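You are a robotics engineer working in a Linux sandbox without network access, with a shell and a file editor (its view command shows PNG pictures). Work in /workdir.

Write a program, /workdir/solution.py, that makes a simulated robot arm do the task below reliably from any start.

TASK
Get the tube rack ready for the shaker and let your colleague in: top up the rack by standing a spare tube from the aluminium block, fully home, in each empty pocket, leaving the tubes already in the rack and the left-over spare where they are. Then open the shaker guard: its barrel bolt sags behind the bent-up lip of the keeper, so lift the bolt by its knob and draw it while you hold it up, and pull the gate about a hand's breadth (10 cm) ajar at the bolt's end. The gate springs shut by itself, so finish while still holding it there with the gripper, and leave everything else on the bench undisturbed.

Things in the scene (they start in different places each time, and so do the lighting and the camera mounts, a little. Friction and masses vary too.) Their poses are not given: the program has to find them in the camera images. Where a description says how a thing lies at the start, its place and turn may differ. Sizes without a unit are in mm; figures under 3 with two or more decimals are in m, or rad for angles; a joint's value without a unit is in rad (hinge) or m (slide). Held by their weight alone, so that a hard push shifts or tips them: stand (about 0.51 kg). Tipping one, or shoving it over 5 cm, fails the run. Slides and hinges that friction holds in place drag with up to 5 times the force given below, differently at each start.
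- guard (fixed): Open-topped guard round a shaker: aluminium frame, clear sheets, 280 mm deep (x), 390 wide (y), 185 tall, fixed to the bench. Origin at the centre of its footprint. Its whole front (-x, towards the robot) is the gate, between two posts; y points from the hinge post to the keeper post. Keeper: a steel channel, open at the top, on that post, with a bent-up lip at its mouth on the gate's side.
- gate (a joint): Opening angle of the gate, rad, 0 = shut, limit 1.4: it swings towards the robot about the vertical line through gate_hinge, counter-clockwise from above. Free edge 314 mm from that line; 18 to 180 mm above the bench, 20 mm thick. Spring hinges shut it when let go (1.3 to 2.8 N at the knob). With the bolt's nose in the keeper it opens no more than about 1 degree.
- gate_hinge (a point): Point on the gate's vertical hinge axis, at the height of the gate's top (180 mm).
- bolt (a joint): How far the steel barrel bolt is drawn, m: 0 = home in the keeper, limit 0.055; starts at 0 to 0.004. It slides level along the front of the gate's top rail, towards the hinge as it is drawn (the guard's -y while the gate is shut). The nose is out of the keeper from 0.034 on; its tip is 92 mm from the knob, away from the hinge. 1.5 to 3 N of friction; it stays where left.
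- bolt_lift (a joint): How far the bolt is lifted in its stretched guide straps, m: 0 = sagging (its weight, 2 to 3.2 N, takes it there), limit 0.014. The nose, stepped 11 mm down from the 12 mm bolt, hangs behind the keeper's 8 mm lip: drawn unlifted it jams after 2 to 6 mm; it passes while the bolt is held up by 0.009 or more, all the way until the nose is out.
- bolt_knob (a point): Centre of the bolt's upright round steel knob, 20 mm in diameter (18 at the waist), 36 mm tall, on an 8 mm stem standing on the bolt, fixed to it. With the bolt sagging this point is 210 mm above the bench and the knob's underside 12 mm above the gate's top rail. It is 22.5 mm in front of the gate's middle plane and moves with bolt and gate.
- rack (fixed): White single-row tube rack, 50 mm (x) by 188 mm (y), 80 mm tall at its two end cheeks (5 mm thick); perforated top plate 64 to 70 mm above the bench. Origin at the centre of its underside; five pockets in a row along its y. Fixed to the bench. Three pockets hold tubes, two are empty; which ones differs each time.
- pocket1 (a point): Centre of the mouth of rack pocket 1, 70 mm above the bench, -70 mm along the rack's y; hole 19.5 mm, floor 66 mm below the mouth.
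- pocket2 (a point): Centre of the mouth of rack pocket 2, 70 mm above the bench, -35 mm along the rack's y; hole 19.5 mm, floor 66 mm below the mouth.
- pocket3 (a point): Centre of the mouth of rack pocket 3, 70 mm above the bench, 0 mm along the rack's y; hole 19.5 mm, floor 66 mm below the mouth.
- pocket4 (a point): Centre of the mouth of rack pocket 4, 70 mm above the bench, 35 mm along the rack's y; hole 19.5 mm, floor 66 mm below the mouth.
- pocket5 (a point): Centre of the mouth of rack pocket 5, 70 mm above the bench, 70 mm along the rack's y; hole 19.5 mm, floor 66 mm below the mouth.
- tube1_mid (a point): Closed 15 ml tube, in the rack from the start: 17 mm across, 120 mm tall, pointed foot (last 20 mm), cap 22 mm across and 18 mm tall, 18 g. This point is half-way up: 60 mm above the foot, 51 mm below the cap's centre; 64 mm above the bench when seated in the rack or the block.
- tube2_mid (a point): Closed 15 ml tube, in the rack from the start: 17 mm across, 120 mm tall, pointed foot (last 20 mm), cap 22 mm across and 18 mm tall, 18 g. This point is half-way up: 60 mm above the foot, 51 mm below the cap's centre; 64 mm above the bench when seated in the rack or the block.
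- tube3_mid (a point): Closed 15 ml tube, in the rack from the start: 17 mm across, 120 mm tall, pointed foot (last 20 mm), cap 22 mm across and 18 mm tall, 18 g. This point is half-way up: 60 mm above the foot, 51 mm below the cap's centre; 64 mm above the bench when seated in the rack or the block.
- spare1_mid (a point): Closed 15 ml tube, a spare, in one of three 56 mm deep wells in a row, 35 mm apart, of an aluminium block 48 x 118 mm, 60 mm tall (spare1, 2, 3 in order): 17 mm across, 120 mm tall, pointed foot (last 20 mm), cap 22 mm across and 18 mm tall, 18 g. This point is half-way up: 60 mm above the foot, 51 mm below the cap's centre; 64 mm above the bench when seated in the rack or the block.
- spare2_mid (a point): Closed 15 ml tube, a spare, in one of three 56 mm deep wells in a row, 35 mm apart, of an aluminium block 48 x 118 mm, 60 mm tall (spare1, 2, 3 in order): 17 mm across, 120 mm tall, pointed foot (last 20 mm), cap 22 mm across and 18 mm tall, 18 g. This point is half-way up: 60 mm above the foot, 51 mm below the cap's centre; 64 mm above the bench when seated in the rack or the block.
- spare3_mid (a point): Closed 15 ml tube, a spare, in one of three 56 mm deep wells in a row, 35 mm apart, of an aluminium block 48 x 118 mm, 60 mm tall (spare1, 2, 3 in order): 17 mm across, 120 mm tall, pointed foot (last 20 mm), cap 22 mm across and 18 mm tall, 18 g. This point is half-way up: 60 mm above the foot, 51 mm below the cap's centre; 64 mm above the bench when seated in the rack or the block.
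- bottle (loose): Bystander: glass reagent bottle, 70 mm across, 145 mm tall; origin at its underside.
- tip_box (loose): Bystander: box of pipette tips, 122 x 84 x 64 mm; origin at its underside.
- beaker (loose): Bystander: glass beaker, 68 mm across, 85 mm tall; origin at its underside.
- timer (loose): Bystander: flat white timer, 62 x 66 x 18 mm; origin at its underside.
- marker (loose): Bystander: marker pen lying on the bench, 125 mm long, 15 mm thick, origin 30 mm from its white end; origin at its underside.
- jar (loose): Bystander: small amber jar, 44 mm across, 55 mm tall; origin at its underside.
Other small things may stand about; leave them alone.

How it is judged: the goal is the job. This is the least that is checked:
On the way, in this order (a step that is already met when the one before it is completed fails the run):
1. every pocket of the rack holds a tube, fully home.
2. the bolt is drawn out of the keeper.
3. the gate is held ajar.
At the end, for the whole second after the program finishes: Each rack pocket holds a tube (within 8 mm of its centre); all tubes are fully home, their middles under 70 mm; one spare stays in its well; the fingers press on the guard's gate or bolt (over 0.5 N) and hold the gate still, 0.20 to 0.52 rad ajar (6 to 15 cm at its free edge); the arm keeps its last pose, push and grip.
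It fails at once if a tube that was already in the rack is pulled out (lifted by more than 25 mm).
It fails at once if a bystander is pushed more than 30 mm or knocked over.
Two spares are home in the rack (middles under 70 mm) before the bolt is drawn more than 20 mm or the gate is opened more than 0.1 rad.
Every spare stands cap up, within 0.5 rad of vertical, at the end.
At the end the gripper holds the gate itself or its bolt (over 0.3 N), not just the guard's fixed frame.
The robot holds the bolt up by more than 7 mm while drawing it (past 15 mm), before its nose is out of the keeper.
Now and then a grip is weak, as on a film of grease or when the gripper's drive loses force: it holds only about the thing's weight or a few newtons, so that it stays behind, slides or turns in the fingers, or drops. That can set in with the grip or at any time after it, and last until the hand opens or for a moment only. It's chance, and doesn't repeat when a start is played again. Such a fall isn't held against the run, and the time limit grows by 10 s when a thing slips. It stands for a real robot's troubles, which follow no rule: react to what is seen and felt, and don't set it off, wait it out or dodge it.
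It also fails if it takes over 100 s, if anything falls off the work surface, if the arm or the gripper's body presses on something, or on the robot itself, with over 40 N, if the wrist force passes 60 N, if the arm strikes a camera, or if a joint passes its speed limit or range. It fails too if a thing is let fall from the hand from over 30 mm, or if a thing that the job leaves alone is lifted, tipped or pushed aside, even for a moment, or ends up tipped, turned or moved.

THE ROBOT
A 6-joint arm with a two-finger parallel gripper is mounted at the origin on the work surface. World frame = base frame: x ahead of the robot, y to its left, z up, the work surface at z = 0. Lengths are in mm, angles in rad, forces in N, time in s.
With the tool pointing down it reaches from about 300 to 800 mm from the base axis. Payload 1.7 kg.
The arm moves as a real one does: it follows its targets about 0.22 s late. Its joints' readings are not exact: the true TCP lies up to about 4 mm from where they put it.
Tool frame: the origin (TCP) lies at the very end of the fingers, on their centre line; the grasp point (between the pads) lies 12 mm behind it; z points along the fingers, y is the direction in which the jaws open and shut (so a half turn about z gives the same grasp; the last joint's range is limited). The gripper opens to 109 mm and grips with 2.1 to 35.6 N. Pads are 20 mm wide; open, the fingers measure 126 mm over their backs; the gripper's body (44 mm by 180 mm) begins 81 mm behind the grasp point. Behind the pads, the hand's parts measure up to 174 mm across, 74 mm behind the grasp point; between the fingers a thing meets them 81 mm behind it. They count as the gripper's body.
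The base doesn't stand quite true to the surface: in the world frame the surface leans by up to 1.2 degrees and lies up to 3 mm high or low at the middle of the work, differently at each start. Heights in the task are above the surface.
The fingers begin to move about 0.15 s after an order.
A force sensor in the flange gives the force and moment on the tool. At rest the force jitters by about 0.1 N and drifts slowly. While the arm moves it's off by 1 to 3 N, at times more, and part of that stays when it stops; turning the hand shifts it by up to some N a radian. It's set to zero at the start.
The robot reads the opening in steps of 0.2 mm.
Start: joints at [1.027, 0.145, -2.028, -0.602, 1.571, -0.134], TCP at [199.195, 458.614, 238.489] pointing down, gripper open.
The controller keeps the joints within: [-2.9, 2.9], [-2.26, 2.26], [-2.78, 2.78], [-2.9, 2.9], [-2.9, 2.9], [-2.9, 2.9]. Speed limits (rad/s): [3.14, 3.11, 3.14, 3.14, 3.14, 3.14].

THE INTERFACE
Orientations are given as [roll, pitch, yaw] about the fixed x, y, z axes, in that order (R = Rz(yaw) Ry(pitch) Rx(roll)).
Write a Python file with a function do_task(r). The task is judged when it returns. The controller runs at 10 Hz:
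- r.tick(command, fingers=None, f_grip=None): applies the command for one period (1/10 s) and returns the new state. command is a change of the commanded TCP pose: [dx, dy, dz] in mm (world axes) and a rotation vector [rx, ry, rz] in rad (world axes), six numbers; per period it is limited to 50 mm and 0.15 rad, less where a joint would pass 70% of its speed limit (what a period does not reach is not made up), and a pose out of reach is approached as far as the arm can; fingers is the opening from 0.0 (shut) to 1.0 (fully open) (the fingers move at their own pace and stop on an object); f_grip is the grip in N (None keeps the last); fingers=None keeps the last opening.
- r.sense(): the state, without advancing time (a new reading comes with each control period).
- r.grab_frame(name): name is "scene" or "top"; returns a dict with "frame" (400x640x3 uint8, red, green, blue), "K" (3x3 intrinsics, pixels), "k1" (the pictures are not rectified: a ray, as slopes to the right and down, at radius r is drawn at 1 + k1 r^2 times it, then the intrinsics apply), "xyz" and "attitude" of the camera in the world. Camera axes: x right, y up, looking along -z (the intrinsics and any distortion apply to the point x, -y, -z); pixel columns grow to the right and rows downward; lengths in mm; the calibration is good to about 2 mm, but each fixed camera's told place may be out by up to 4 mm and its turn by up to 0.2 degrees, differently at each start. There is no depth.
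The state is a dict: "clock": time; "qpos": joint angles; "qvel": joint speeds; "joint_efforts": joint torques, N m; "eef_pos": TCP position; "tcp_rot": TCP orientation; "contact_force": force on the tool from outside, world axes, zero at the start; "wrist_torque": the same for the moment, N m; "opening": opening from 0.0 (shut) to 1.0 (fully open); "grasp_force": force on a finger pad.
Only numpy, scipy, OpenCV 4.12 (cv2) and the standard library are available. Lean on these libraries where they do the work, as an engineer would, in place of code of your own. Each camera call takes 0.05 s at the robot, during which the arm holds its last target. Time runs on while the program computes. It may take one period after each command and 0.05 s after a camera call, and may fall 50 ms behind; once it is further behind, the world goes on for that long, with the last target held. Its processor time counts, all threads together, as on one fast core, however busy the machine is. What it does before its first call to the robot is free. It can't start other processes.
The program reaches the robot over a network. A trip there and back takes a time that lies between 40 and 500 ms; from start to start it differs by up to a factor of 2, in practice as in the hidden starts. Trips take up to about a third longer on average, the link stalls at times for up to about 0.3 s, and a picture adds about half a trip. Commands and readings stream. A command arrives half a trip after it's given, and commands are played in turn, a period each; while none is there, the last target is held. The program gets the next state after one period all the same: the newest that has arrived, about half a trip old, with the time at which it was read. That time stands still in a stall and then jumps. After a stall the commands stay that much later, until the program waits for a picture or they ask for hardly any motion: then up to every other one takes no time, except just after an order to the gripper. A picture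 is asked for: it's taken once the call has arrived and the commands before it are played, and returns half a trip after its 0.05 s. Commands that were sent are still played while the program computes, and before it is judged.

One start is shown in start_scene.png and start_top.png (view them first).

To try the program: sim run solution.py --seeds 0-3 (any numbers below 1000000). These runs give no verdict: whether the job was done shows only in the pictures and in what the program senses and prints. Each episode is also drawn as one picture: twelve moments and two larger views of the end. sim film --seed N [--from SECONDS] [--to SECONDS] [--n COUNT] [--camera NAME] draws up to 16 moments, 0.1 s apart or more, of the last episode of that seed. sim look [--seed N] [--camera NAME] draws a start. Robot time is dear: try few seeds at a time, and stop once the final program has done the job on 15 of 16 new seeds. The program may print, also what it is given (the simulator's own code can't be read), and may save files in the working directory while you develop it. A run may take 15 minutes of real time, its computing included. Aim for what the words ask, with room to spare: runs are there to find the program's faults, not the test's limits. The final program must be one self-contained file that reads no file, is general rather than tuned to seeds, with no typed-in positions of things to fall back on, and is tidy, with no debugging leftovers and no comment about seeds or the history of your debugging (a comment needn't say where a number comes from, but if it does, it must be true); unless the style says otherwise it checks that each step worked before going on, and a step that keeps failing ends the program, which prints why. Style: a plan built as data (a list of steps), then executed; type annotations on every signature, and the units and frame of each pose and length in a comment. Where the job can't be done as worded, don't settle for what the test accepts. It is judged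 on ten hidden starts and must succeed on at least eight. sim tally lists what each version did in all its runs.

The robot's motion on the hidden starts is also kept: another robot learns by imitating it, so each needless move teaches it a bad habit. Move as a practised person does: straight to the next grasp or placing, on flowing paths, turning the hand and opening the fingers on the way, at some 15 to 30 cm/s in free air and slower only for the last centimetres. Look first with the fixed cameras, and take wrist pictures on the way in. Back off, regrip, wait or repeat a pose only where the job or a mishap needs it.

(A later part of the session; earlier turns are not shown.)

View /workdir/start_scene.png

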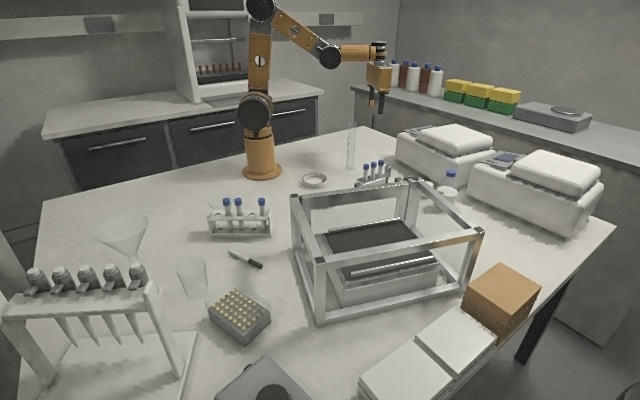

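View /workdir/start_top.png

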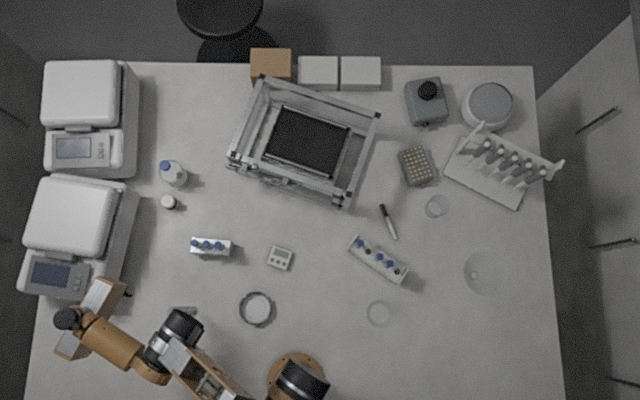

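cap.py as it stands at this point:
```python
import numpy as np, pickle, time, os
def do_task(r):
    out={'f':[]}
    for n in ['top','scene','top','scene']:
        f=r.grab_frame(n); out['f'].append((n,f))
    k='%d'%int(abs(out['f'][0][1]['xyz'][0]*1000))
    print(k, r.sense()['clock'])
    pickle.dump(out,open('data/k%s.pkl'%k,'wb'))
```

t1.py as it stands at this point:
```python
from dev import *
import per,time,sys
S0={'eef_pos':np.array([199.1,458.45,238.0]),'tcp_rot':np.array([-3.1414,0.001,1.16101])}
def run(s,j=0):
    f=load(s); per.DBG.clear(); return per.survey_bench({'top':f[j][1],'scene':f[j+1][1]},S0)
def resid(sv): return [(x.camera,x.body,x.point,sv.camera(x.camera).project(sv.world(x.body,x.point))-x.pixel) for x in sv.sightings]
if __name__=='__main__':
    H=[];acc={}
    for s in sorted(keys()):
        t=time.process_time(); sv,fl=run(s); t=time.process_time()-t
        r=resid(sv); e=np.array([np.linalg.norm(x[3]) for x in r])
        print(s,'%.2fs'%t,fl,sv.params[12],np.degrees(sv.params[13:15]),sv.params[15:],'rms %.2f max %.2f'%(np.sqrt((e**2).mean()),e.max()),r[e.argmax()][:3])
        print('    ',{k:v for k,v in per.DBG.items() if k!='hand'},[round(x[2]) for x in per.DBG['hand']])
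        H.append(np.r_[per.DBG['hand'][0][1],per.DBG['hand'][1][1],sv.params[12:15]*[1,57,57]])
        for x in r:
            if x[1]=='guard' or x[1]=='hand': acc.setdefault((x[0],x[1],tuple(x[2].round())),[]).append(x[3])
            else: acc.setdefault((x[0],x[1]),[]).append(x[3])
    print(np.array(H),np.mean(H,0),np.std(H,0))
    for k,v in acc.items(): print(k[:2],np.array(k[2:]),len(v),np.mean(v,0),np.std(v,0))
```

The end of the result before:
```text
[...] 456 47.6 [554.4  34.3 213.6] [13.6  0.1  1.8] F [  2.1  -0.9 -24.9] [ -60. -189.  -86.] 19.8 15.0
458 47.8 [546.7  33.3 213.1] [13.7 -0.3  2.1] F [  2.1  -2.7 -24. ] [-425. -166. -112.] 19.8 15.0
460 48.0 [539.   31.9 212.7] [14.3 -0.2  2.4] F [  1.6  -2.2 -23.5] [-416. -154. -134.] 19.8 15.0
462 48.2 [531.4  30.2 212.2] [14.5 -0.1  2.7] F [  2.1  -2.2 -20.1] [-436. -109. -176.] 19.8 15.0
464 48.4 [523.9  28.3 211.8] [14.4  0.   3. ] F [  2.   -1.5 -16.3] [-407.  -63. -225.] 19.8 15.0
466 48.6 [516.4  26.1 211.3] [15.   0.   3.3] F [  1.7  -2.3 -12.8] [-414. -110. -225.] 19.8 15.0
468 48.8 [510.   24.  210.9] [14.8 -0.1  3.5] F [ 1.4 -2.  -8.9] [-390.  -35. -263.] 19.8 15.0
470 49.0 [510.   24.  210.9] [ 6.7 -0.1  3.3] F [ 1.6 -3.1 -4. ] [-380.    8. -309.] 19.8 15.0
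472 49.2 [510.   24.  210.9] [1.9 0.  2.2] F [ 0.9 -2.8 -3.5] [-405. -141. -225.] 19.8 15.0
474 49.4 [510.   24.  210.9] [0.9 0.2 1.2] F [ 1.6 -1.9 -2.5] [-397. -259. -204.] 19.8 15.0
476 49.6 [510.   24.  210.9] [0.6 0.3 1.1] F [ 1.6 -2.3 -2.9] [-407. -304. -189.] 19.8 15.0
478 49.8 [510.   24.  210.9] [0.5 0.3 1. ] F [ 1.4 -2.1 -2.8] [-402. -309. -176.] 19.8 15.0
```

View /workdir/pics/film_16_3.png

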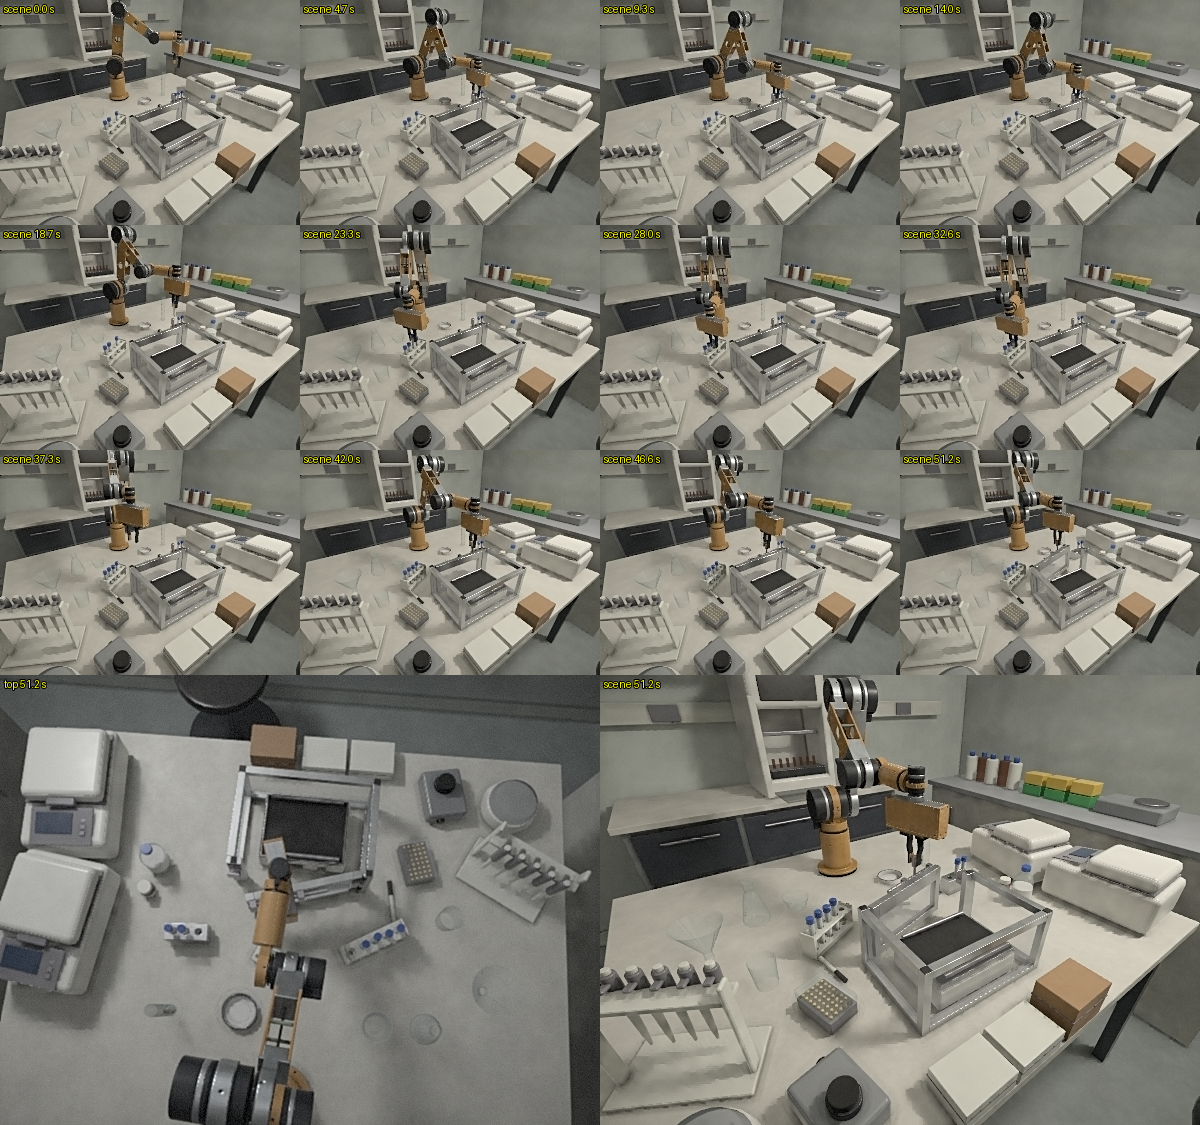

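```bash
cd /workdir; sim run cap.py --seeds 12-39 > cap2.log; python3 t1.py > t1.out; grep -v '^ ' t1.out | grep rms | cut -c1-200; grep "'rack'" t1.out | cut -c1-230 | tail -28; tail -15 t1.out; python3 - <<'E'
from t1 import *
f=load(3); sv,_=run(3); c=sv.camera('scene')
b=c.on_level([[347,158]],0); print(b, c.project(b+[0,0,180]),c.project(b+[0,0,200]))
ims=[]
for s in range(12,36):
    sv,fl=run(s); c=Cam(load(s)[0][1]); cc=sv.camera('top'); c.c=cc.centre;c.R=cc.axes
    pts=[sv.world('rack',per.slot(k,70)) for k in range(-2,3) if k not in fl]+[sv.world('block',per.slot(k,115)) for k in(-1,0,1)]+[sv.world('guard',[-153,95,228])]
    ims.append(zoom(c,np.array([450,60,100]),160,1.2,pts)[50:330])
cv2.imwrite('pics/a.png',grid(ims,5))
E
```

View /workdir/pics/a.png

```text
0 0.15s [0, 1, 2] 6.041172176098135 [-0.28  0.57] [ 761.93  159.01   -0.08  435.45 -116.94    0.18  358.38  323.49    0.28] rms 0.59 max 2.27 ('scene', 'guard', array([ 130., -185.,  185.]))
1 0.11s [-2, 0, 2] 0.6215377349004085 [-0.91  0.  ] [733.07 168.95   0.42 452.62 -93.17  -0.04 327.13 331.45  -0.16] rms 0.25 max 0.61 ('top', 'guard', array([130., 185., 185.]))
2 0.11s [-2, 0, 2] 1.9474803819382047 [0.15 0.9 ] [ 681.88  123.82    0.24  418.9  -234.08    0.19  373.48  275.05   -0.06] rms 0.20 max 0.45 ('scene', 'guard', array([-130.,  175.,  185.]))
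3 0.10s [-2, -1, 1] 0.7207610143029866 [0.99 0.28] [ 732.19  -12.19   -0.03  438.3  -230.99    0.52  425.17  298.07    0.07] rms 0.31 max 0.88 ('scene', 'guard', array([-130.,  175.,  185.]))
4 0.12s [-1, 0, 2] 4.011525520341161 [-0.75 -0.24] [ 799.84   36.64   -0.1   436.22 -135.52   -0.09  405.65  264.08   -0.19] rms 0.30 max 0.80 ('top', 'guard', array([130., 185., 185.]))
5 0.11s [-2, -1, 1] 2.201462399868851 [-0.15  0.92] [ 723.53   50.56   -0.21  406.8  -217.     -0.33  427.92  292.6    -0.07] rms 0.22 max 0.39 ('scene', 'block', array([  0.,   0., 115.]))
6 0.11s [-2, 0, 1] 4.216161819326155 [-0.67  0.24] [758.27  45.77  -0.17 474.4  -86.17   0.11 451.11 318.     0.07] rms 0.22 max 0.50 ('scene', 'block', array([  0.,   0., 115.]))
7 0.11s [-2, 1, 2] 4.501129163067347 [0.38 0.88] [ 748.32    3.52    0.12  455.57 -144.98    0.47  452.31  271.27   -0.06] rms 0.19 max 0.41 ('top', 'hand', array([199.25, 458.67, 503.  ]))
8 0.10s [-2, -1, 0] 2.043859509764632 [-0.45 -0.09] [ 721.76   49.96   -0.08  448.1  -213.21   -0.49  473.45  286.45   -0.34] rms 0.19 max 0.36 ('top', 'block', array([  0.,   0., 115.]))
9 0.12s [-2, -1, 1] 0.8911134264114428 [-0.97 -0.27] [ 796.29   12.55    0.06  441.95 -171.13   -0.76  429.62  212.99   -0.4 ] rms 0.25 max 0.49 ('scene', 'block', array([  0., -35., 115.]))
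10 0.12s [-2, -1, 1] 3.8791886573585117 [-0.73  0.59] [801.52   4.11  -0.09 456.62 -66.01   0.36 496.3  280.75  -0.07] rms 0.31 max 0.63 ('top', 'guard', array([ 130., -185.,  185.]))
11 0.10s [-2, -1, 1] -1.1490798175618453 [ 0.28 -0.28] [ 797.97  -15.72   -0.07  373.53 -286.09    0.19  406.72  372.98    0.14] rms 0.21 max 0.48 ('scene', 'block', array([  0.,   0., 115.]))
12 0.11s [-2, 0, 1] 1.5035773911611543 [ 0.73 -0.47] [ 775.88   85.6    -0.08  412.97 -173.56   -0.21  403.76  247.59   -0.  ] rms 0.24 max 0.54 ('scene', 'hand', array([199.18, 458.57, 379.  ]))
13 0.10s [-2, -1, 0] 2.7289291029737295 [-0.71  0.41] [ 746.19    2.92    0.04  437.22 -268.41    0.4   404.73  232.12   -0.38] rms 0.36 max 1.23 ('scene', 'block', array([  0.,  35., 115.]))
14 0.12s [-2, -1, 0] 2.5574777632272325 [ 0.45 -0.2 ] [ 795.84   21.55    0.09  486.62 -159.58   -0.05  454.23  289.63   -0.28] rms 0.25 max 0.52 ('top', 'guard', array([130., 185., 185.]))
15 0.10s [-2, -1, 2] 0.7280873504064602 [0.13 1.  ] [ 790.47   70.36   -0.11  441.46 -151.22    0.12  396.15  278.43    0.2 ] rms 0.23 max 0.56 ('scene', 'guard', array([-130.,  175.,  185.]))
16 0.11s [-2, 1, 2] 3.613560457485762 [-0.32 -0.33] [ 761.95   21.84   -0.18  429.26 -167.59   -0.54  463.24  302.54    0.02] rms 0.21 max 0.43 ('scene', 'block', array([  0.,   0., 115.]))
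17 0.11s [-2, 0, 1] 3.5607952141194064 [0.12 1.07] [ 739.93   64.15    0.2   412.82 -242.43   -0.01  407.63  332.23   -0.46] rms 0.26 max 0.51 ('scene', 'hand', array([199.18, 458.57, 379.  ]))
18 0.11s [-2, -1, 1] 3.354103451335148 [0.79 0.23] [ 771.3    70.7    -0.16  466.59 -172.29   -0.43  439.55  335.45    0.31] rms 0.34 max 0.78 ('scene', 'rack', array([  0.,  35., 115.]))
19 0.11s [-2, 0, 2] 2.92284966190763 [0.48 0.5 ] [ 781.14   84.22   -0.1   436.36 -132.49    0.18  370.96  271.49    0.21] rms 0.27 max 0.65 ('scene', 'hand', array([199.18, 458.57, 379.  ]))
20 0.10s [-1, 0, 2] 3.069765480542567 [ 0.58 -0.7 ] [ 727.36  -72.92   -0.24  410.99 -259.21    0.16  411.82  250.      0.09] rms 0.17 max 0.36 ('scene', 'block', array([  0.,   0., 115.]))
     {'rack': [14.6, 8.7, 5.3, 4.8, 3.0, 2.3], 'topguard': [80, 71, 70, 81], 'toprack': [18, 18, 18], 'topblock': [14, 14, 15], 'sceneguard': [39, 12, 45, 32], 'scenerack': [12, 11, 14], 'sceneblock': [9]} [50, 12]
     {'rack': [14.3], 'topguard': [75, 55, 59, 62], 'toprack': [21, 21, 22], 'topblock': [18, 17, 17], 'sceneguard': [59, 58, 48, 29], 'scenerack': [15, 14, 16], 'sceneblock': [11]} [84, 16]
     {'rack': [10.2], 'topguard': [97, 66, 72, 66], 'toprack': [14, 14, 15], 'topblock': [15, 12, 12], 'sceneguard': [69, 80, 99, 59], 'scenerack': [16, 16, 17], 'sceneblock': [13]} [67, 14]
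     {'rack': [10.0, 7.3], 'topguard': [78, 60, 69, 67], 'toprack': [16, 16, 17], 'topblock': [14, 14, 14], 'sceneguard': [78, 76, 94, 66], 'scenerack': [18, 18, 20], 'sceneblock': [14]} [52, 18]
     {'rack': [9.1, 7.1], 'topguard': [29, 84, 71, 70], 'toprack': [15, 15, 15], 'topblock': [12, 11, 9], 'sceneguard': [64, 68, 67, 45], 'scenerack': [12, 12, 12], 'sceneblock': [8]} [95, 18]
     {'rack': [13.5, 8.4], 'topguard': [78, 76, 66, 65], 'toprack': [16, 15, 15], 'topblock': [17, 16, 18], 'sceneguard': [30, 61, 73, 32], 'scenerack': [17, 17, 17], 'sceneblock': [12]} [55, 14]
     {'rack': [11.0, 6.0], 'topguard': [67, 58, 53, 50], 'toprack': [12, 12, 11], 'topblock': [8, 9, 11], 'sceneguard': [59, 71, 56, 45], 'scenerack': [12, 12], 'sceneblock': [8]} [94, 16]
     {'rack': [13.3], 'topguard': [53, 75, 58, 66], 'toprack': [16, 16, 16], 'topblock': [15, 15, 16], 'sceneguard': [22, 71, 61, 48], 'scenerack': [16]} [61, 15]
     {'rack': [12.6, 6.7, 3.7, 3.1, 2.4, 1.5], 'topguard': [85, 89, 67, 68], 'toprack': [16, 15, 16], 'topblock': [14, 13, 14], 'sceneguard': [59, 84, 74, 48], 'scenerack': [18, 16, 17]} [68, 15]
     {'rack': [11.1, 8.8], 'topguard': [74, 58, 66, 64], 'toprack': [15, 15, 15], 'topblock': [16, 14, 15], 'sceneguard': [35, 26, 84, 31], 'scenerack': [17, 16, 20], 'sceneblock': [15, 14, 14]} [66, 17]
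     {'rack': [13.5, 9.0], 'topguard': [47, 74, 62, 58], 'toprack': [15, 14, 14], 'topblock': [14, 13, 14], 'sceneguard': [63, 45, 37, 43], 'scenerack': [11, 10, 11], 'sceneblock': [9]} [72, 12]
     {'rack': [9.5, 5.9], 'topguard': [44, 73, 72, 65], 'toprack': [22, 21, 23], 'topblock': [18, 16, 15], 'sceneguard': [76, 77, 79, 57], 'scenerack': [20, 19, 19], 'sceneblock': [14]} [90, 22]
     {'rack': [12.2, 8.0], 'topguard': [85, 69, 72, 72], 'toprack': [16, 16, 17], 'topblock': [15, 14, 15], 'sceneguard': [67, 89, 62, 85], 'scenerack': [20, 19, 15], 'sceneblock': [16]} [86, 23]
     {'rack': [13.0, 8.5, 5.4, 4.8, 4.1, 1.4], 'topguard': [64, 64, 64, 56], 'toprack': [12, 12, 12], 'topblock': [13, 12, 11], 'sceneguard': [51, 85, 95, 73], 'scenerack': [13, 13, 14], 'sceneblock': [14, 13, 11]} [71, 11]
     {'rack': [12.5, 6.4, 4.4, 3.6, 3.1, 0.7], 'topguard': [78, 67, 66, 57], 'toprack': [13, 13, 13], 'topblock': [12, 11, 11], 'sceneguard': [33, 51, 41, 48], 'scenerack': [17, 17, 16], 'sceneblock': [14]} [68, 15]
     {'rack': [12.2], 'topguard': [42, 60, 49, 55], 'toprack': [15, 14, 15], 'topblock': [13, 13, 14], 'sceneguard': [60, 74, 82, 73], 'scenerack': [22, 21, 23], 'sceneblock': [16]} [62, 21]
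     {'rack': [12.8], 'topguard': [60, 70, 64, 63], 'toprack': [18, 17, 18], 'topblock': [17, 17, 17], 'sceneguard': [71, 74, 90, 62], 'scenerack': [22, 23, 24], 'sceneblock': [14]} [76, 21]
     {'rack': [13.3, 8.4], 'topguard': [68, 63, 56, 50], 'toprack': [14, 14, 14], 'topblock': [12, 12, 12], 'sceneguard': [41, 36, 77, 32], 'scenerack': [17, 15, 14], 'sceneblock': [9]} [51, 13]
18 0.11s [-2, -1, 1] 3.354103451335148 [0.79 0.23] [ 771.3    70.7    -0.16  466.59 -172.29   -0.43  439.55  335.45    0.31] rms 0.34 max 0.78 ('scene', 'rack', array([  0.,  35., 115.]))
     {'rack': [10.2, 6.3], 'topguard': [73, 71, 62, 61], 'toprack': [21, 20, 22], 'topblock': [14, 15, 14], 'sceneguard': [44, 63, 49, 51], 'scenerack': [14, 14, 13], 'sceneblock': [8]} [96, 13]
     {'rack': [13.6], 'topguard': [71, 69, 65, 55], 'toprack': [13, 12, 12], 'topblock': [10, 10, 10], 'sceneguard': [72, 77, 92, 67], 'scenerack': [17, 15, 16], 'sceneblock': [12]} [62, 20]
     {'rack': [10.8, 9.2], 'topguard': [41, 82, 65, 59], 'toprack': [11, 12, 14], 'topblock': [15, 15, 16], 'sceneguard': [78, 92, 95, 77], 'scenerack': [21, 22, 23], 'sceneblock': [16]} [74, 21]
     {'rack': [13.0, 8.5, 5.4, 4.8, 4.1, 1.4], 'topguard': [64, 64, 64, 56], 'toprack': [12, 12, 12], 'topblock': [13, 12, 11], 'sceneguard': [51, 85, 95, 73], 'scenerack': [13, 13, 14], 'sceneblock': [14, 13, 11]} [71, 11]
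14 0.12s [-2, -1, 0] 2.5574777632272325 [ 0.45 -0.2 ] [ 795.84   21.55    0.09  486.62 -159.58   -0.05  454.23  289.63   -0.28] rms 0.25 max 0.52 ('top', 'guard', array([130., 185., 185.]))
     {'rack': [12.5, 6.4, 4.4, 3.6, 3.1, 0.7], 'topguard': [78, 67, 66, 57], 'toprack': [13, 13, 13], 'topblock': [12, 11, 11], 'sceneguard': [33, 51, 41, 48], 'scenerack': [17, 17, 16], 'sceneblock': [14]} [68, 15]
15 0.10s [-2, -1, 2] 0.7280873504064602 [0.13 1.  ] [ 790.47   70.36   -0.11  441.46 -151.22    0.12  396.15  278.43    0.2 ] rms 0.23 max 0.56 ('scene', 'guard', array([-130.,  175.,  185.]))
     {'rack': [12.2], 'topguard': [42, 60, 49, 55], 'toprack': [15, 14, 15], 'topblock': [13, 13, 14], 'sceneguard': [60, 74, 82, 73], 'scenerack': [22, 21, 23], 'sceneblock': [16]} [62, 21]
16 0.11s [-2, 1, 2] 3.613560457485762 [-0.32 -0.33] [ 761.95   21.84   -0.18  429.26 -167.59   -0.54  463.24  302.54    0.02] rms 0.21 max 0.43 ('scene', 'block', array([  0.,   0., 115.]))
     {'rack': [12.8], 'topguard': [60, 70, 64, 63], 'toprack': [18, 17, 18], 'topblock': [17, 17, 17], 'sceneguard': [71, 74, 90, 62], 'scenerack': [22, 23, 24], 'sceneblock': [14]} [76, 21]
17 0.11s [-2, 0, 1] 3.5607952141194064 [0.12 1.07] [ 739.93   64.15    0.2   412.82 -242.43   -0.01  407.63  332.23   -0.46] rms 0.26 max 0.51 ('scene', 'hand', array([199.18, 458.57, 379.  ]))
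     {'rack': [13.3, 8.4], 'topguard': [68, 63, 56, 50], 'toprack': [14, 14, 14], 'topblock': [12, 12, 12], 'sceneguard': [41, 36, 77, 32], 'scenerack': [17, 15, 14], 'sceneblock': [9]} [51, 13]
18 0.11s [-2, -1, 1] 3.354103451335148 [0.79 0.23] [ 771.3    70.7    -0.16  466.59 -172.29   -0.43  439.55  335.45    0.31] rms 0.34 max 0.78 ('scene', 'rack', array([  0.,  35., 115.]))
     {'rack': [10.2, 6.3], 'topguard': [73, 71, 62, 61], 'toprack': [21, 20, 22], 'topblock': [14, 15, 14], 'sceneguard': [44, 63, 49, 51], 'scenerack': [14, 14, 13], 'sceneblock': [8]} [96, 13]
19 0.11s [-2, 0, 2] 2.92284966190763 [0.48 0.5 ] [ 781.14   84.22   -0.1   436.36 -132.49    0.18  370.96  271.49    0.21] rms 0.27 max 0.65 ('scene', 'hand', array([199.18, 458.57, 379.  ]))
     {'rack': [13.6], 'topguard': [71, 69, 65, 55], 'toprack': [13, 12, 12], 'topblock': [10, 10, 10], 'sceneguard': [72, 77, 92, 67], 'scenerack': [17, 15, 16], 'sceneblock': [12]} [62, 20]
20 0.10s [-1, 0, 2] 3.069765480542567 [ 0.58 -0.7 ] [ 727.36  -72.92   -0.24  410.99 -259.21    0.16  411.82  250.      0.09] rms 0.17 max 0.36 ('scene', 'block', array([  0.,   0., 115.]))
     {'rack': [10.8, 9.2], 'topguard': [41, 82, 65, 59], 'toprack': [11, 12, 14], 'topblock': [15, 15, 16], 'sceneguard': [78, 92, 95, 77], 'scenerack': [21, 22, 23], 'sceneblock': [16]} [74, 21]
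[[196.95 331.65   0.  ]] [[349.24 119.12]] [[349.5  114.47]]
Traceback (most recent call last):
  File "/workdir/t1.py", line 10, in <module>
    t=time.process_time(); sv,fl=run(s); t=time.process_time()-t
                                 ~~~^^^
  File "/workdir/t1.py", line 5, in run
    f=load(s); per.DBG.clear(); return per.survey_bench({'top':f[j][1],'scene':f[j+1][1]},S0)
                                       ~~~~~~~~~~~~~~~~^^^^^^^^^^^^^^^^^^^^^^^^^^^^^^^^^^^^^^
  File "/workdir/per.py", line 429, in survey_bench
    survey = Survey(told, {"guard": find_guard(told["top"], pictures["top"]), "rack": rack, "block": block})
                                    ~~~~~~~~~~^^^^^^^^^^^^^^^^^^^^^^^^^^^^^^
  File "/workdir/per.py", line 362, in find_guard
    raise StepFailed("the shaker in its guard was not found")
per.StepFailed: the shaker in its guard was not found
Traceback (most recent call last):
  File "<stdin>", line 6, in <module>
  File "/workdir/t1.py", line 5, in run
    f=load(s); per.DBG.clear(); return per.survey_bench({'top':f[j][1],'scene':f[j+1][1]},S0)
                                       ~~~~~~~~~~~~~~~~^^^^^^^^^^^^^^^^^^^^^^^^^^^^^^^^^^^^^^
  File "/workdir/per.py", line 429, in survey_bench
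    survey = Survey(told, {"guard": find_guard(told["top"], pictures["top"]), "rack": rack, "block": block})
                                    ~~~~~~~~~~^^^^^^^^^^^^^^^^^^^^^^^^^^^^^^
  File "/workdir/per.py", line 362, in find_guard
    raise StepFailed("the shaker in its guard was not found")
per.StepFailed: the shaker in its guard was not found
```

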